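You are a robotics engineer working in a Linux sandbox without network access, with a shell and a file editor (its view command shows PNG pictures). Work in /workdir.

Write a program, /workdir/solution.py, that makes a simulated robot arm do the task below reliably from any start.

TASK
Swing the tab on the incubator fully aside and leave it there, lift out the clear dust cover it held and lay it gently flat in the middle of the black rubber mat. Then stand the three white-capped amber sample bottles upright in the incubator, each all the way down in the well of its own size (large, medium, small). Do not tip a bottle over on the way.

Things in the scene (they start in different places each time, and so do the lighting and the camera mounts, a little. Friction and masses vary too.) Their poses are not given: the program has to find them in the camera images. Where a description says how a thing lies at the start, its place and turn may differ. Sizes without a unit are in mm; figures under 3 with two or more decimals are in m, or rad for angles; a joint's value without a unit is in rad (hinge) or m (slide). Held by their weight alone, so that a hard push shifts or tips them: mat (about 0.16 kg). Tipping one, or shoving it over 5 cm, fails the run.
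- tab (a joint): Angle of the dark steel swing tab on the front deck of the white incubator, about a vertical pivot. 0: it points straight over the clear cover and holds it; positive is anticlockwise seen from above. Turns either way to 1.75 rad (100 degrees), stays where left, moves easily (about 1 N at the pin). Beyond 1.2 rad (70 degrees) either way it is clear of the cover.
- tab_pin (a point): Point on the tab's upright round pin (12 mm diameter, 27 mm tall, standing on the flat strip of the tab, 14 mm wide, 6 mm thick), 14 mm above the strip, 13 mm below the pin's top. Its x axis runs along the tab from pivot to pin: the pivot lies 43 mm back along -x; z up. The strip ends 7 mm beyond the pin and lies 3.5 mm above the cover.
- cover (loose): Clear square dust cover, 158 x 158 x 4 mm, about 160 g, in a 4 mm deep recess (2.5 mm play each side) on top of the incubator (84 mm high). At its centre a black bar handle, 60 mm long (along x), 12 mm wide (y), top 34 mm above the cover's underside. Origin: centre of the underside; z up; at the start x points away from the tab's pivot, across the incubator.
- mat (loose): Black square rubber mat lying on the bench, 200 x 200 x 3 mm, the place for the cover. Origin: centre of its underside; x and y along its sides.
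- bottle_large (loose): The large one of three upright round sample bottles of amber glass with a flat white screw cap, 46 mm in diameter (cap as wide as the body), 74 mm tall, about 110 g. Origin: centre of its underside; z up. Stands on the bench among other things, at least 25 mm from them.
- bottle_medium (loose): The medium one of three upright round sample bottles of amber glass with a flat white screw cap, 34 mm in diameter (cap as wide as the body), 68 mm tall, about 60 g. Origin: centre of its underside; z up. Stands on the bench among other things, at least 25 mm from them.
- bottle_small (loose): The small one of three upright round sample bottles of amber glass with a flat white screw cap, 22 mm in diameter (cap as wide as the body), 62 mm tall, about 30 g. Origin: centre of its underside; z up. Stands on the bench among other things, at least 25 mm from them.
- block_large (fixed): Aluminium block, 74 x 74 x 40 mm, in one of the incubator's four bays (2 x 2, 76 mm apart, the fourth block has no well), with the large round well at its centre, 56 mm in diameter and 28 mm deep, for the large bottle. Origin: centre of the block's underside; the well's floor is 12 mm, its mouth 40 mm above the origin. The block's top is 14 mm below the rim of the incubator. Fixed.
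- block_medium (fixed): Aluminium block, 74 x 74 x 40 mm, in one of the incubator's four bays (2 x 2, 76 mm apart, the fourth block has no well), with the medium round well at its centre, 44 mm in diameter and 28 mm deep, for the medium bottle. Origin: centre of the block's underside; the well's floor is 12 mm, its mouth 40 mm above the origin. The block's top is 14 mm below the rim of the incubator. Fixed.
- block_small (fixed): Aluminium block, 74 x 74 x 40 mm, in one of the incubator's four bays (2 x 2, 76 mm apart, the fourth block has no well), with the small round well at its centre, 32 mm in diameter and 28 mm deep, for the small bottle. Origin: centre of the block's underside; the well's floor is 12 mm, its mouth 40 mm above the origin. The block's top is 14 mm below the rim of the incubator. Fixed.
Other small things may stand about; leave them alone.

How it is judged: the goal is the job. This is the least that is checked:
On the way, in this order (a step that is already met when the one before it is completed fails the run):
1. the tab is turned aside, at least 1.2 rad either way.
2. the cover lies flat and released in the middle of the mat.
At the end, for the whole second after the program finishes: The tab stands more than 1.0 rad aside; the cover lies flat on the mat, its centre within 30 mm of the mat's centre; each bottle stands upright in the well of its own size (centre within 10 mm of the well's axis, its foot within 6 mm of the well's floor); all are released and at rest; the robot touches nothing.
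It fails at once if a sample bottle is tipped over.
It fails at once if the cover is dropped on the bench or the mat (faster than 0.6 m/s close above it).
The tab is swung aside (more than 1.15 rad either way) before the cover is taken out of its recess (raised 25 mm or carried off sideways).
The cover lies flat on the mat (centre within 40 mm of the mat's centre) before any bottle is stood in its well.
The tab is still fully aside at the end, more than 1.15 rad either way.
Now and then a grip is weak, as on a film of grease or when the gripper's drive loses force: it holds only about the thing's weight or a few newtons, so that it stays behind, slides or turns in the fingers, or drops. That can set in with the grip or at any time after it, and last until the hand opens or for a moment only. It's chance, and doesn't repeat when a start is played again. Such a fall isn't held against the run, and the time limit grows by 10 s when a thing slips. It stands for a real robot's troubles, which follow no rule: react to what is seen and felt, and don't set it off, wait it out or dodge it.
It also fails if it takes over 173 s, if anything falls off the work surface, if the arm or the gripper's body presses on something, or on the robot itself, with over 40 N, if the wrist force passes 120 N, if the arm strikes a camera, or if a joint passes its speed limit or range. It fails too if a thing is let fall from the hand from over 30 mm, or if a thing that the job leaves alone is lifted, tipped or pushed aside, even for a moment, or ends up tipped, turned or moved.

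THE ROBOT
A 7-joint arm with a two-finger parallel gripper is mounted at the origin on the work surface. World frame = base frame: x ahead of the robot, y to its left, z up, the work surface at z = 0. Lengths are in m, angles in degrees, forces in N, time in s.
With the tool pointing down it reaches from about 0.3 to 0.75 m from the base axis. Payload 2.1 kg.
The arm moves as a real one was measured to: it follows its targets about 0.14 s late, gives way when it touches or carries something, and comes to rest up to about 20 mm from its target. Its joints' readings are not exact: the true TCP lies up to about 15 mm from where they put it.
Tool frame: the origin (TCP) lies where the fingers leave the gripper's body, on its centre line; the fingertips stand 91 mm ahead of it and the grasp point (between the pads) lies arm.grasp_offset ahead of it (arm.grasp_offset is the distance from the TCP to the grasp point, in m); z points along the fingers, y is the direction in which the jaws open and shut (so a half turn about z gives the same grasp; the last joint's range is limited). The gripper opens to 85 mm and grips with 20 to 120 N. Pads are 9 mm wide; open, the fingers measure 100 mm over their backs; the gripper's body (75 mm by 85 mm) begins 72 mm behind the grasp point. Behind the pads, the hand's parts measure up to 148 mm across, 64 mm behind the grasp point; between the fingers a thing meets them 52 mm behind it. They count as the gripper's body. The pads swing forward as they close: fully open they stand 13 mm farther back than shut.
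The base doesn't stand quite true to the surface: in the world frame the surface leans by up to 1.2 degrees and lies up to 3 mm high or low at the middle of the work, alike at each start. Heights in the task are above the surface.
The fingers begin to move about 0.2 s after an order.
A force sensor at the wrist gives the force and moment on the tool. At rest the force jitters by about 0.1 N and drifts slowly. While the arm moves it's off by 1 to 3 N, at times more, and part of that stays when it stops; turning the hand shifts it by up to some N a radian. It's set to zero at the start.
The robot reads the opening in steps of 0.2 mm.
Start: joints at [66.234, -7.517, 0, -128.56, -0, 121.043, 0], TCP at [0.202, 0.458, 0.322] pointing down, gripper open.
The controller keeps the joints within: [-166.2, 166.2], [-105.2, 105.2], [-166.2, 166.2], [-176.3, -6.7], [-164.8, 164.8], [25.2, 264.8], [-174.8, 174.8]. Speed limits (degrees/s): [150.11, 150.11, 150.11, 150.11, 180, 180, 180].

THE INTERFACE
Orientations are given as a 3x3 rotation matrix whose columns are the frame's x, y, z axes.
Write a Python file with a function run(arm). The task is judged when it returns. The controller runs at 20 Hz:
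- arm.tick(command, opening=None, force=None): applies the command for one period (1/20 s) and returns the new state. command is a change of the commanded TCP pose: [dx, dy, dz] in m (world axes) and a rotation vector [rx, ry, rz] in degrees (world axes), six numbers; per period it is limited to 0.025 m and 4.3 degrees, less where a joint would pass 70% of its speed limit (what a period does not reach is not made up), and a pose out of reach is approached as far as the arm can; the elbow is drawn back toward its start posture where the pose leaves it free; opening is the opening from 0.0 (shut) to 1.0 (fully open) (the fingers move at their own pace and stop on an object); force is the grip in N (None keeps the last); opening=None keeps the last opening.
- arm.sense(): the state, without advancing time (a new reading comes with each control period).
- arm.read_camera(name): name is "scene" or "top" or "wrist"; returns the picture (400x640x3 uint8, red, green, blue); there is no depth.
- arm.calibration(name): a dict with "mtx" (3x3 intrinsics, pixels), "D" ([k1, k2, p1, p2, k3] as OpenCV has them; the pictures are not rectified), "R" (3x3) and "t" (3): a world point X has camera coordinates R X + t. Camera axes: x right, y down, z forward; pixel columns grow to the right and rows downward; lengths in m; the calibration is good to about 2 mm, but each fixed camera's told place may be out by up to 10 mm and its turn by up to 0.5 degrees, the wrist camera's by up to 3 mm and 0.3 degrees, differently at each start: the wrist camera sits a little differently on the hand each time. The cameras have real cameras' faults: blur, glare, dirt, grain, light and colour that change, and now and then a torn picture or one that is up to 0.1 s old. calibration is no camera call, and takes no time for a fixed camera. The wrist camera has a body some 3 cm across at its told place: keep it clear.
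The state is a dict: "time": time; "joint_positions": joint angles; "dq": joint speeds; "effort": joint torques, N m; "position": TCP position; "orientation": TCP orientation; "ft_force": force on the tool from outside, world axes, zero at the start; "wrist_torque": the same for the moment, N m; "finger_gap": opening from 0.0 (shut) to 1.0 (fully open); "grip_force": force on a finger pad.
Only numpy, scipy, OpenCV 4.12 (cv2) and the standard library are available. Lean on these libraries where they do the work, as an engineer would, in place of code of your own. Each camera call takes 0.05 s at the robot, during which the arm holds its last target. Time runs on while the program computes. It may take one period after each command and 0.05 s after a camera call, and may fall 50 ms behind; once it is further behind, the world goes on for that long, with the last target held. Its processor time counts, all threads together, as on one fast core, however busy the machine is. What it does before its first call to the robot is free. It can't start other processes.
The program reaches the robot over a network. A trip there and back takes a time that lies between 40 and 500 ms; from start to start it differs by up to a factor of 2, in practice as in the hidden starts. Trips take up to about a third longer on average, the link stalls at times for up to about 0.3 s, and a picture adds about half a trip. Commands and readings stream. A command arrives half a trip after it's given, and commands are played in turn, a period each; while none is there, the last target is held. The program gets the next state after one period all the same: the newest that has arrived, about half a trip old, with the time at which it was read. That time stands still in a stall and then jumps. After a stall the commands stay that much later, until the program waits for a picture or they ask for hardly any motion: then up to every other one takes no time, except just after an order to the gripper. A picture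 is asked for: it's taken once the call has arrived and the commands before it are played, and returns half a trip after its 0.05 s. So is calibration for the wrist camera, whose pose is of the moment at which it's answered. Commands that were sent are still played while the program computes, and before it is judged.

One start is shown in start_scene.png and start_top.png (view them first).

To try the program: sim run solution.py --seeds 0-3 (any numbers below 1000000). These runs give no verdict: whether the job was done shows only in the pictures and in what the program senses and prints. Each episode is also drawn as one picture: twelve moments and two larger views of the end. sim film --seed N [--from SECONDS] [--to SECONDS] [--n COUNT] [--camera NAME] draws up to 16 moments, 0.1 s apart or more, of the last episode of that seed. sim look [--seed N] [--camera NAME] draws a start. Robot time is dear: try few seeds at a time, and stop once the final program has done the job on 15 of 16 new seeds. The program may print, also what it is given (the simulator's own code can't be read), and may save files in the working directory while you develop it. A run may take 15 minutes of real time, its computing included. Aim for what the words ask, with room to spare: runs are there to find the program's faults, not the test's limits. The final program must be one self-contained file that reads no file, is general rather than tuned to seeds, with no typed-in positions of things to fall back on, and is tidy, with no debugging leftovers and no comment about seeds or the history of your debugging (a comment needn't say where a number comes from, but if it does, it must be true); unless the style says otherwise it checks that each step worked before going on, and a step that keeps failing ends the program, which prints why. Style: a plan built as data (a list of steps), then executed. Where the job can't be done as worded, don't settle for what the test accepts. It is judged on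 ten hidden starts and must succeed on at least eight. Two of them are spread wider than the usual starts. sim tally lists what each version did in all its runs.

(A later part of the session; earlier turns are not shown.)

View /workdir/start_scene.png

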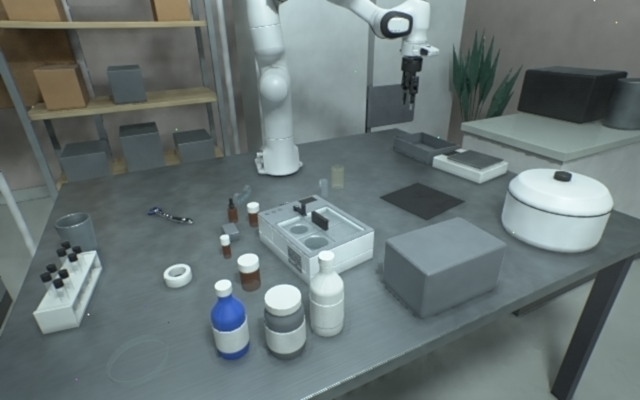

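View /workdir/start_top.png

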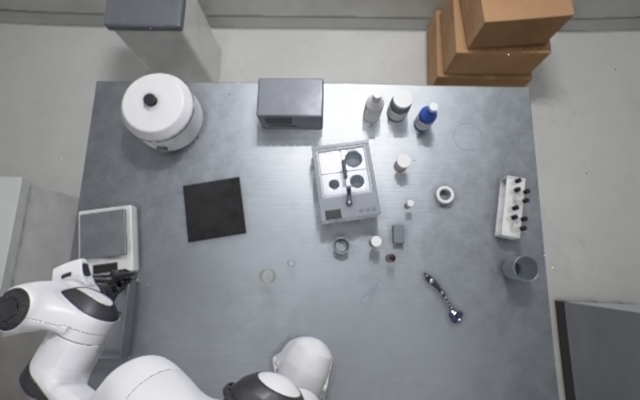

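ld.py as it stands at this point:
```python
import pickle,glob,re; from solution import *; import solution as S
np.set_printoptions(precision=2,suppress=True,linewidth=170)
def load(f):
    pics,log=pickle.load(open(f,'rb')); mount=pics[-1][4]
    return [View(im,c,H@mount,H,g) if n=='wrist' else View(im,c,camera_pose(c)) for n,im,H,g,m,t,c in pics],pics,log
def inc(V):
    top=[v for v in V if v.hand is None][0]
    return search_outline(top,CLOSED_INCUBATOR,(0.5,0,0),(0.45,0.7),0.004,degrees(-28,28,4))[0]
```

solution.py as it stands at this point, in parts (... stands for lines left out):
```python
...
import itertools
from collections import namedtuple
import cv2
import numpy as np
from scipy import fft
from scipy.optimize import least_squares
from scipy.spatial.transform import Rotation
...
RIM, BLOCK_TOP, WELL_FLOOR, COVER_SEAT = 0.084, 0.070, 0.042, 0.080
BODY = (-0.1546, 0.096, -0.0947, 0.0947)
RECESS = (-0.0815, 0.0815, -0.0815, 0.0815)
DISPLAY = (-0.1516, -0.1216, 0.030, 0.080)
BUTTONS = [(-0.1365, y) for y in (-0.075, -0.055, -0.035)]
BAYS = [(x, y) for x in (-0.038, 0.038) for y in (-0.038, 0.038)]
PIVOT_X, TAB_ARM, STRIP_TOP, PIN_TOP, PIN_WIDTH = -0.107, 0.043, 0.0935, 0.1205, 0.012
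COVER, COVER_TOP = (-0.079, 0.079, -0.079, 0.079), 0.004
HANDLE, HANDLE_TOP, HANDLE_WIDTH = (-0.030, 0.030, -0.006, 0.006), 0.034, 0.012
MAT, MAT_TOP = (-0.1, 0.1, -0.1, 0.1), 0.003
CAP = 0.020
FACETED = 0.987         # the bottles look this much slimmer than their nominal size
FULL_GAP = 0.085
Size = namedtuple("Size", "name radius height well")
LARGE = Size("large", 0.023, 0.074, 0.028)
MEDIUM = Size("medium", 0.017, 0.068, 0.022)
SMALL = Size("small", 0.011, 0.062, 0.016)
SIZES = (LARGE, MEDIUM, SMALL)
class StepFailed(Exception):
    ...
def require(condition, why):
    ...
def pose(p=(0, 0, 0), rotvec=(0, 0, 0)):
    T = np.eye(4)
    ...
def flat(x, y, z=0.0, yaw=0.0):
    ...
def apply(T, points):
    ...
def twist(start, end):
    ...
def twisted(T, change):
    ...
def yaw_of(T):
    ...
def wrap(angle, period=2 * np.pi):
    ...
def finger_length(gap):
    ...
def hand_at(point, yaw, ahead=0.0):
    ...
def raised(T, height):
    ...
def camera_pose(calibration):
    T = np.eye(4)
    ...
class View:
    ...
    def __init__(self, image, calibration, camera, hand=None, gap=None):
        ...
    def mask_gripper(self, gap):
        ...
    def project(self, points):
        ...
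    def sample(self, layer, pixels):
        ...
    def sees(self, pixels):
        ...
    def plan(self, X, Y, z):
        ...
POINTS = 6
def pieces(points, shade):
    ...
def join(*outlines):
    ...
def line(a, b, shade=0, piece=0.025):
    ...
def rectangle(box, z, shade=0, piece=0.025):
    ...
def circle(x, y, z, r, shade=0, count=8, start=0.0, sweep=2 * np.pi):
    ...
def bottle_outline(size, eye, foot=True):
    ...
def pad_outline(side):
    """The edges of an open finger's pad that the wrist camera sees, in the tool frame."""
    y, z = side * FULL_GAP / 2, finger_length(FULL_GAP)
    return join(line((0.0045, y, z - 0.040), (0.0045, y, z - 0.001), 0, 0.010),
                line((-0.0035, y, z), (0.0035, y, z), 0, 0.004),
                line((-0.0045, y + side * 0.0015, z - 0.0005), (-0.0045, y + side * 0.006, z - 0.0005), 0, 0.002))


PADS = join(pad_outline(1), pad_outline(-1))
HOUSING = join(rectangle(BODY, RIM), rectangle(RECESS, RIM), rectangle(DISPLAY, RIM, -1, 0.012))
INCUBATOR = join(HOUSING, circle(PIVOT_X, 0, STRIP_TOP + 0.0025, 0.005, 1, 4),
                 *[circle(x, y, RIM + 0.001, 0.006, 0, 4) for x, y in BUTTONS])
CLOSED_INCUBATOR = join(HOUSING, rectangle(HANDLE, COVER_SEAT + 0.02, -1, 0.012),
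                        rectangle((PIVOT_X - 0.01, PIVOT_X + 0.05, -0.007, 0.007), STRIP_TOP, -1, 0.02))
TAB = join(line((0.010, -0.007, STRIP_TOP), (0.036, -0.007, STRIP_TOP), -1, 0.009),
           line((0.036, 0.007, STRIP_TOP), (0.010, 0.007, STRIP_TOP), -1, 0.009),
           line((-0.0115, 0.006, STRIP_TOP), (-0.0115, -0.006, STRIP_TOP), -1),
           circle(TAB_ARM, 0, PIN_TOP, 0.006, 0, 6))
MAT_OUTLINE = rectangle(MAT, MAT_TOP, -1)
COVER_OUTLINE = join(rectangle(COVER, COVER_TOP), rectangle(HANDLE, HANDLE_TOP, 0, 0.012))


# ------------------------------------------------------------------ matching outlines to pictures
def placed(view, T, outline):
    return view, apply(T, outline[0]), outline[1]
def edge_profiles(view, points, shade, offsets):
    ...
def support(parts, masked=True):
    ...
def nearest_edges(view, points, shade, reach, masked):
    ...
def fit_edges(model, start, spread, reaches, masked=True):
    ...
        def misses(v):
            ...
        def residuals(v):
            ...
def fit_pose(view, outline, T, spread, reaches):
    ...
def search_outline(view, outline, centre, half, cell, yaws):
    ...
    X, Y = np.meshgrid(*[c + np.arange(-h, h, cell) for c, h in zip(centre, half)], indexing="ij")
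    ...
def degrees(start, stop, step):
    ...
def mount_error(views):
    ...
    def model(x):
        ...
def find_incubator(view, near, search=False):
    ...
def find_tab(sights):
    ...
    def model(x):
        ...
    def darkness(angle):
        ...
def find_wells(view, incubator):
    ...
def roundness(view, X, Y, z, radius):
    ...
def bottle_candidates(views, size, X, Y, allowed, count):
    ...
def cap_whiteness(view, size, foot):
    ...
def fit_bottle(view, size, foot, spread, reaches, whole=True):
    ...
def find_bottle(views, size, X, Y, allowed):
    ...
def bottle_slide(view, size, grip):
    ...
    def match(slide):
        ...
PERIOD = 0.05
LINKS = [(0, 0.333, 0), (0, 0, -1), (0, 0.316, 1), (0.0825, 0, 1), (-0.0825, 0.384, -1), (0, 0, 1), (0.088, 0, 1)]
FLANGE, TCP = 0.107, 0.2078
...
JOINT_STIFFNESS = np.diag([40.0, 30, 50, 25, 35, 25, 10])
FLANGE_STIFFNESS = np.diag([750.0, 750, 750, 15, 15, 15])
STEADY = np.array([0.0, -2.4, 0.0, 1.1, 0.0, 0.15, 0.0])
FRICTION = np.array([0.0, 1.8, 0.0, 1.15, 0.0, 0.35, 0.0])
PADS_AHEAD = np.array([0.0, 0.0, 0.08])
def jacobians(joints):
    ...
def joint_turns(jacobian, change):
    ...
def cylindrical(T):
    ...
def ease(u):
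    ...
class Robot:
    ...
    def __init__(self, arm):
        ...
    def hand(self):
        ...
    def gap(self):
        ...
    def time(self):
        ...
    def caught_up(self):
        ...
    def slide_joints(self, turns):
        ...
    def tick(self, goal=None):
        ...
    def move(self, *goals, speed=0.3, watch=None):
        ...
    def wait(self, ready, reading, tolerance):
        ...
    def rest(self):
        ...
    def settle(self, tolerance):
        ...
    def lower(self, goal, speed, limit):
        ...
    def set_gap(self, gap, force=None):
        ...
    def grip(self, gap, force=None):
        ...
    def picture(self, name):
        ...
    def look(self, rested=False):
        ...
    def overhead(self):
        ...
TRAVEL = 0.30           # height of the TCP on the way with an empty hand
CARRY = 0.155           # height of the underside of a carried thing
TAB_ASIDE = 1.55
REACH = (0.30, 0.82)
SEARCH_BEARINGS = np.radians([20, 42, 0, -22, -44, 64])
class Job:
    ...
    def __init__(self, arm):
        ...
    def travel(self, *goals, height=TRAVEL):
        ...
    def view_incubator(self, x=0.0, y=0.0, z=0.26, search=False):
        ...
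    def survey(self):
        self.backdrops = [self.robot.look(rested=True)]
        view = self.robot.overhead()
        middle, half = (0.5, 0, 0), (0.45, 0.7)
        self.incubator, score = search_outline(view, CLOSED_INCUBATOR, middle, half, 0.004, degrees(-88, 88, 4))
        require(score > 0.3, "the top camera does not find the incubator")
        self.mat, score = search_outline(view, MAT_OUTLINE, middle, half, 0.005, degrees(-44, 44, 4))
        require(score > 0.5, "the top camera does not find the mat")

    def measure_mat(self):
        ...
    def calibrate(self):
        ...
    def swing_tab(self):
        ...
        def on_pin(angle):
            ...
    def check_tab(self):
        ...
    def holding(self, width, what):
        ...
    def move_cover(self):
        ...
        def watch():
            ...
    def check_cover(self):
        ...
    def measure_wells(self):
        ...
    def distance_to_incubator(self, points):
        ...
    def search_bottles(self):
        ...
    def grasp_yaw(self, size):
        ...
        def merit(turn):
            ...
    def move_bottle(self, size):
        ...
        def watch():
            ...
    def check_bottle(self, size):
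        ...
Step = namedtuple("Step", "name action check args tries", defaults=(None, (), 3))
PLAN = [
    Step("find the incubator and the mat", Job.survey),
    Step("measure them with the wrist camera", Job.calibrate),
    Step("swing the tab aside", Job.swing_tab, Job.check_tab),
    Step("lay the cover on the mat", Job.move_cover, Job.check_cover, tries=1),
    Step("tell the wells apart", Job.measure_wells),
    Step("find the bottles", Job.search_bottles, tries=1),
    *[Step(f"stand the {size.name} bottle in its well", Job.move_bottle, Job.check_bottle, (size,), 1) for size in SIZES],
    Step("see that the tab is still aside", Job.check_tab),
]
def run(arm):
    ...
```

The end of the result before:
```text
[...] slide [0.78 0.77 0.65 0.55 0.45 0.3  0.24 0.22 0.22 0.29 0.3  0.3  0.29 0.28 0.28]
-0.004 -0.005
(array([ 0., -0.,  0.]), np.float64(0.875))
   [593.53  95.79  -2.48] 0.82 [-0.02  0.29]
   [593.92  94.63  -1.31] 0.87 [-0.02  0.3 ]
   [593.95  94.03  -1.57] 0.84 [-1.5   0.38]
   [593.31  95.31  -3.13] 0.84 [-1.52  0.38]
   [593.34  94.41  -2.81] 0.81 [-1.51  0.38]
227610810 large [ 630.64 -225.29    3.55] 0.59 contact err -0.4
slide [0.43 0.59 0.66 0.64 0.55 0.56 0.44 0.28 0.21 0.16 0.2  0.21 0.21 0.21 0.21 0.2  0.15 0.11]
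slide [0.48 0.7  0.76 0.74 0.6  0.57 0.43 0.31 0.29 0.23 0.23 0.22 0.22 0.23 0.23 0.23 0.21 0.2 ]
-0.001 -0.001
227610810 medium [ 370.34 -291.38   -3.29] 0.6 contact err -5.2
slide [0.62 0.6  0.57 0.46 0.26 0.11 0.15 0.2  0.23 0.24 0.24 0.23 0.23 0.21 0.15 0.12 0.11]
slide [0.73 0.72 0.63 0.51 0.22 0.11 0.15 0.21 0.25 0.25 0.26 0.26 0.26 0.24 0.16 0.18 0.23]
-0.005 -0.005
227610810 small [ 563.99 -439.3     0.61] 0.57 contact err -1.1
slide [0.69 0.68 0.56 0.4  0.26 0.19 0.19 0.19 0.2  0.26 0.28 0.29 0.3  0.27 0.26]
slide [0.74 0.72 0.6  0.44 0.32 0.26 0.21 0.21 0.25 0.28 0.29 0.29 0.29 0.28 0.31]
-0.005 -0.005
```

```bash
cd /workdir; cat > t11.py <<'E'
from ld import *
def ov(v,im,P,c,h,k):
    c=np.round(c).astype(int); cr=cv2.resize(cv2.copyMakeBorder(im,99,99,99,99,0)[c[1]+99-h:c[1]+99+h,c[0]+99-h:c[0]+99+h],None,fx=k,fy=k,interpolation=cv2.INTER_CUBIC)
    for u in (v.project(P).reshape(-1,2)-c+h+0.5)*k-0.5: cv2.circle(cr,(round(u[0]),round(u[1])),1,(255,0,0),-1)
    return cr
out=[]
for f,o in (('227081766',-1),('227588772',0),('227627003',0)):
    V,pics,log=load(f'r/{f}.pkl'); T=inc(V); row=[]
    for i in (3,5): T,sh=find_incubator(V[i+o],T,i==3)
    v=V[5+o]; a=find_tab([(v,T)])[0]; P=apply(T@flat(PIVOT_X,0,0,a),TAB[0]); row.append(ov(v,pics[5+o][1],P,v.project(P).mean((0,1)),48,5))
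    for k,sz in enumerate(SIZES):
        v=V[12+4*k+o]
        f0=apply(v.hand,(0,0,sz.height+finger_length(2*sz.radius)+0.03)); 
        f0=min([fit_bottle(v,sz,f0+[a,b,c],[.005,.005,.004],(10,5,2.5,1.5)) for a in(-.004,.004) for b in(-.004,.004) for c in (0.005,)],key=lambda r:-r[1])[0]
        P=f0+bottle_outline(sz,v.camera[:3,3]-f0)[0]; row.append(ov(v,pics[12+4*k+o][1],P,v.project(P).mean((0,1)),48,5))
    out.append(np.hstack(row))
cv2.imwrite('m.png',np.vstack(out)[...,::-1])
E
python t11.py
```

View /workdir/m.png

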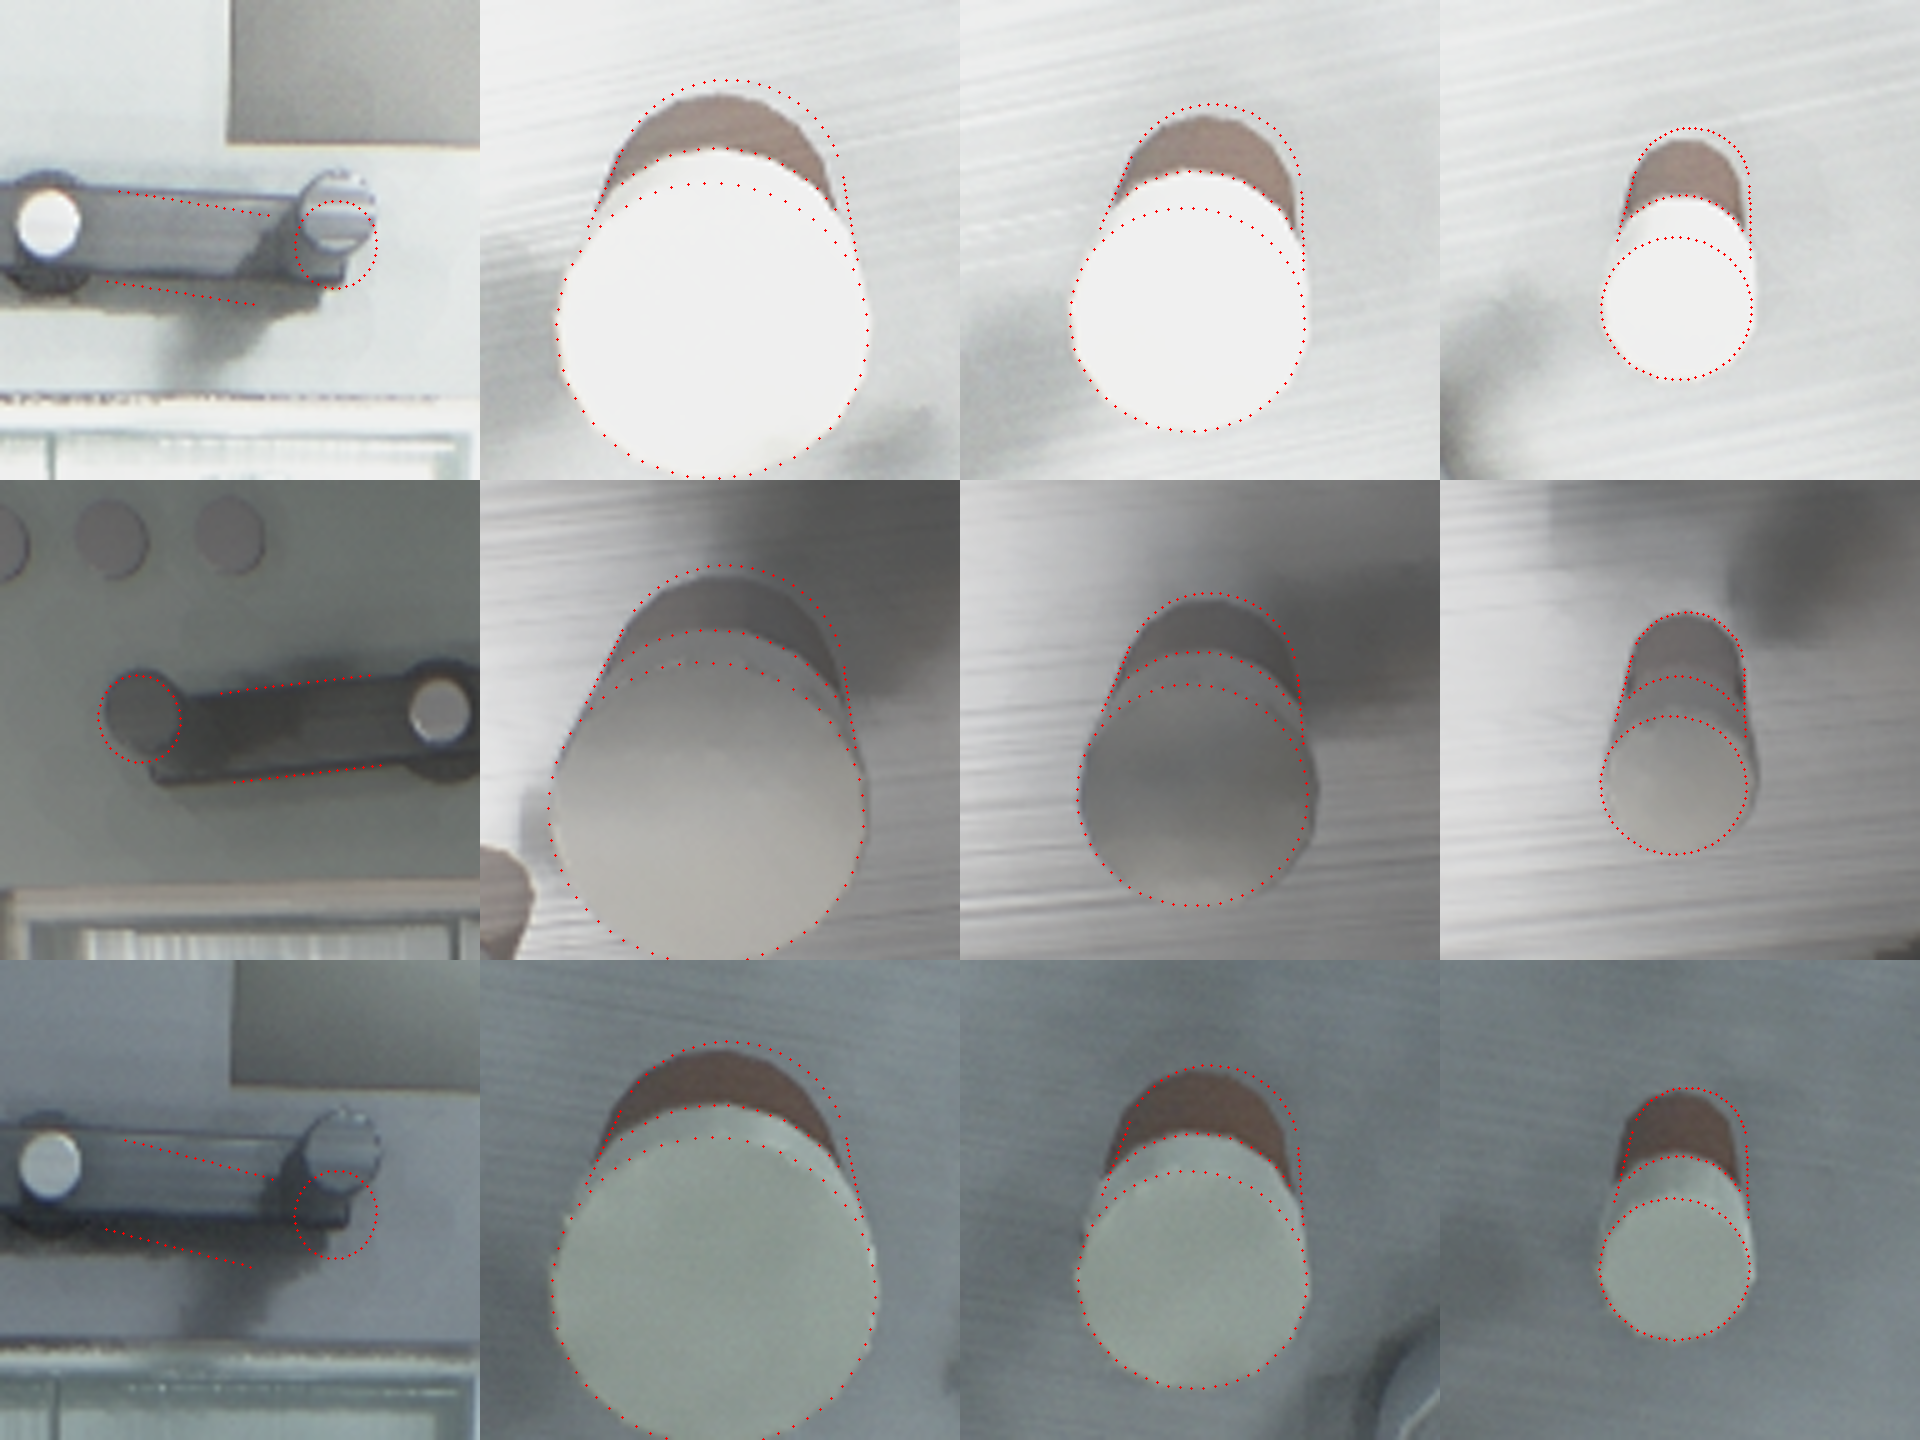

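```bash
cd /workdir; python - <<'E'
s=open('solution.py').read()
def between(a,b,new):
    global s
    i=s.index(a); j=s.index(b,i); s=s[:i]+new+s[j:]
between('TAB = join','MAT_OUTLINE','''TAB = join(*[line((0.008, y, STRIP_TOP), (0.036, y, STRIP_TOP), 0, 0.009) for y in (-0.007, 0.007)],
           line((-0.0115, 0.006, STRIP_TOP), (-0.0115, -0.006, STRIP_TOP), 0, 0.006),
           circle(TAB_ARM, 0, PIN_TOP, 0.006, 0, 6))
''')
open('solution.py','w').write(s)
E
cat > t12.py <<'E'
from ld import *
for f,o in (('227081766',-1),('227588772',0),('227627003',0),('227610810',0)):
    V,pics,log=load(f'r/{f}.pkl'); T=inc(V)
    for i in (3,4,5,9,24):
        v=V[i+o]; T,sh=find_incubator(v,T,i==3)
        A=np.arange(-1.8,1.8,0.02); sc=np.array([max(support([placed(v,T@flat(PIVOT_X,0,0,a)@pose((0,d,0)),TAB)]) for d in (0,)) for a in A]); a=A[sc.argmax()]
        x,sh=fit_edges(lambda x:[placed(v,T@flat(PIVOT_X,0,0,x[0]),(np.concatenate([TAB[0][:8],TAB[0][8:]+[x[1],0,x[2]]]),TAB[1]))],[a,0,0],[.05,.002,.003],(2,1.5))
        print('  ',round(a,2),round(sc.max(),2),round(sc[abs(A-a)>0.12].max(),2),round(A[abs(A-a)>0.12][sc[abs(A-a)>0.12].argmax()],2),x*[1,1e3,1e3],sh)
    R=T.copy(); R[:3,3]=0
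    for k,sz in enumerate(SIZES):
        v=V[12+4*k+o]
        f0=apply(v.hand,(0,0,sz.height+finger_length(2*sz.radius)+0.03)); 
        f0=min([fit_bottle(v,sz,f0+[a,b,c],[.005,.005,.004],(10,5,2.5,1.5)) for a in(-.004,.004) for b in(-.004,.004) for c in (0.005,)],key=lambda r:-r[1])[0]
        ol=bottle_outline(sz,(v.camera[:3,3]-f0)@R[:3,:3])
        def model(x):
            P=ol[0].copy(); P[13:,:,:2]*=1+x[5]/sz.radius
            return [placed(v,pose(x[:3])@R@pose(rotvec=(x[3],x[4],0)),(P,ol[1]))]
        x,sh=fit_edges(model,np.r_[f0,0,0,0],[.003,.003,.008,.015,.015,.001],(4,2.5,1.5,1.5))
        print(f,sz.name,x[:3]*1e3,'tilt',np.degrees(x[3:5]),'dr',round(x[5]*1e3,2),round(sh,2))
E
python t12.py
```

```text
   0.28 0.78 0.56 0.14 [ 0.27 -0.24  3.96] 0.8571428571428571
   0.26 0.77 0.52 -0.02 [ 0.25 -0.38  0.86] 0.9285714285714286
   1.54 0.72 0.57 1.42 [ 1.52 -1.03  2.74] 0.7857142857142857
   1.56 0.71 0.56 1.42 [ 1.58  0.48 -2.77] 0.5714285714285714
   1.54 0.72 0.57 1.42 [ 1.53 -0.86  1.82] 0.7142857142857143
227081766 large [ 371.15 -326.39    3.57] tilt [-0.83 -1.44] dr -0.22 0.86
227081766 medium [ 687.53 -228.39    4.56] tilt [-0.41 -1.23] dr -0.3 0.76
227081766 small [ 573.88 -231.85    1.79] tilt [-0.57 -1.53] dr -0.35 0.86
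   -0.2 0.7 0.51 0.24 [-0.17 -0.18  1.13] 0.6428571428571429
   -0.2 0.72 0.5 0.16 [-0.19 -0.42 -0.27] 0.6428571428571429
   -1.5 0.68 0.44 -1.38 [-1.48 -2.01  4.32] 0.7857142857142857
   -1.5 0.68 0.42 -1.38 [-1.48 -1.98  4.14] 0.7857142857142857
   -1.5 0.67 0.43 -0.56 [-1.48 -1.86  3.72] 0.7857142857142857
227588772 large [ 403.47 -329.89    4.  ] tilt [-0.13 -1.14] dr -0.09 0.86
227588772 medium [ 656.52 -264.91    5.5 ] tilt [-0.89 -1.57] dr 0.11 0.81
227588772 small [ 440.74 -382.31    0.84] tilt [-0.53 -0.75] dr -0.2 0.76
   0.02 0.75 0.61 0.14 [ 0.03 -0.87  1.84] 0.9285714285714286
   0.04 0.75 0.48 0.16 [ 0.04 -0.94  0.3 ] 0.9285714285714286
   1.56 0.69 0.53 1.44 [ 1.58  0.28 -3.53] 0.7142857142857143
   1.58 0.7 0.52 1.06 [ 1.59  0.23 -0.39] 0.5714285714285714
   1.56 0.69 0.52 1.44 [ 1.59  0.24 -1.94] 0.7142857142857143
227627003 large [ 571.1  -435.85    7.29] tilt [-1.09 -1.4 ] dr -0.3 0.81
227627003 medium [ 356.86 -364.21   -1.35] tilt [-1.03 -1.46] dr -0.03 0.81
227627003 small [ 458.11 -395.75   -0.63] tilt [-1.09 -1.43] dr -0.3 0.9
   -0.02 0.72 0.56 -0.26 [-0.02 -0.96  1.63] 0.7142857142857143
   -0.02 0.75 0.5 -0.28 [-0.02 -0.38 -1.08] 1.0
   -1.52 0.75 0.51 -1.4 [-1.49 -1.17  3.69] 1.0
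   -1.52 0.74 0.5 -1.4 [-1.5  -1.19  4.42] 1.0
   -1.52 0.74 0.5 -1.4 [-1.5  -1.    4.14] 1.0
227610810 large [ 632.66 -227.36    3.23] tilt [-0.66 -1.74] dr -0.31 0.86
227610810 medium [ 371.24 -293.34   -1.96] tilt [-0.9  -1.58] dr -0.05 0.86
227610810 small [ 565.02 -441.61    1.18] tilt [-1.24 -1.44] dr -0.36 0.9
```

```bash
cd /workdir; cat > t13.py <<'E'
from ld import *
for f,o in (('227081766',-1),('227588772',0),('227627003',0),('227610810',0)):
    V,pics,log=load(f'r/{f}.pkl')
    for k,sz in enumerate(SIZES):
        v=V[12+4*k+o]
        f0=apply(v.hand,(0,0,sz.height+finger_length(2*sz.radius)+0.03)); 
        f0=min([fit_bottle(v,sz,f0+[a,b,c],[.005,.005,.004],(10,5,2.5,1.5)) for a in(-.004,.004) for b in(-.004,.004) for c in (0.005,)],key=lambda r:-r[1])[0]
        vs=[u for u in (V[10+o],V[11+o],v) if u.sees(u.project(f0+circle(0,0,sz.height,sz.radius)[0])).mean()>0.7]
        ols=[bottle_outline(sz,u.camera[:3,3]-f0) for u in vs]
        def model(x):
            out=[]
            for i,(u,ol) in enumerate(zip(vs,ols)):
                P=ol[0].copy(); P[13:,:,:2]*=1+x[5]/sz.radius; P[13:17,:,2]+=x[6]; P[...,2]-=sz.height
                out.append(placed(u,pose(x[:3]+np.r_[x[7+2*i:9+2*i],sz.height])@pose(rotvec=(x[3],x[4],0)),(P,ol[1])))
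            return out
        x,sh=fit_edges(model,np.r_[f0,-0.02,-0.02,0,0,np.zeros(2*len(vs))],[.003,.003,.008,.02,.02,.001,.004]+[.002]*2*len(vs),(4,2.5,1.5,1.5))
        print(f,sz.name,x[:3]*1e3,'tilt',np.degrees(x[3:5]),'dr,base',x[5:7]*1e3,round(sh,2),x[7:]*1e3)
E
python t13.py
```

```text
227081766 large [ 369.69 -323.73    2.92] tilt [-1.98 -1.35] dr,base [-0.31  3.72] 0.87 [ 2.23  1.65 -1.   -1.83 -0.94  0.19]
227081766 medium [ 685.69 -227.81    4.11] tilt [-1.85 -2.12] dr,base [-0.15  1.  ] 0.89 [ 1.86  0.14 -1.67 -2.19 -0.47  1.63]
227081766 small [ 571.74 -230.82    1.12] tilt [-2.06 -1.92] dr,base [-0.33  1.65] 0.86 [ 0.9   0.43 -1.56 -1.75 -0.05  1.2 ]
227588772 large [ 402.15 -328.42    1.86] tilt [-1.03 -1.43] dr,base [0.08 3.84] 0.89 [ 1.22  1.41 -0.6  -0.84 -0.46 -0.34]
227588772 medium [ 656.36 -264.29    2.05] tilt [-1.11 -2.02] dr,base [0.1  0.35] 0.89 [ 1.01 -0.41  0.71  0.07 -1.74  0.55]
227588772 small [ 439.53 -382.84   -6.04] tilt [-0.89 -1.25] dr,base [-0.15  1.27] 0.78 [-2.28 -1.96 -0.52  0.76  1.31  1.06]
227627003 large [ 570.38 -434.27    7.06] tilt [-2.14 -1.87] dr,base [-0.09  0.93] 0.92 [ 1.59 -0.06  0.2  -1.46 -1.48  1.18]
227627003 medium [ 354.16 -362.6    -2.37] tilt [-2.13 -1.41] dr,base [-0.03  0.92] 0.89 [-0.29 -0.5  -1.46 -0.76  1.07  0.94]
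227627003 small [ 455.63 -395.11   -0.66] tilt [-2.21 -1.74] dr,base [-0.14  1.26] 0.89 [-0.44 -1.57 -1.34 -0.8   0.55  1.71]
227610810 large [ 631.46 -225.55    3.27] tilt [-1.84 -1.71] dr,base [-0.08  1.93] 0.9 [ 1.14  0.8   0.12 -1.4  -0.95  0.49]
227610810 medium [ 369.21 -290.53   -3.65] tilt [-1.91 -0.98] dr,base [0.07 2.15] 0.92 [-0.65  1.2  -0.98 -0.23  1.02 -0.56]
227610810 small [ 564.58 -441.1     1.2 ] tilt [-2.43 -1.58] dr,base [-0.17  0.49] 0.89 [-0.21 -1.39  1.14 -1.25 -1.    1.99]
```

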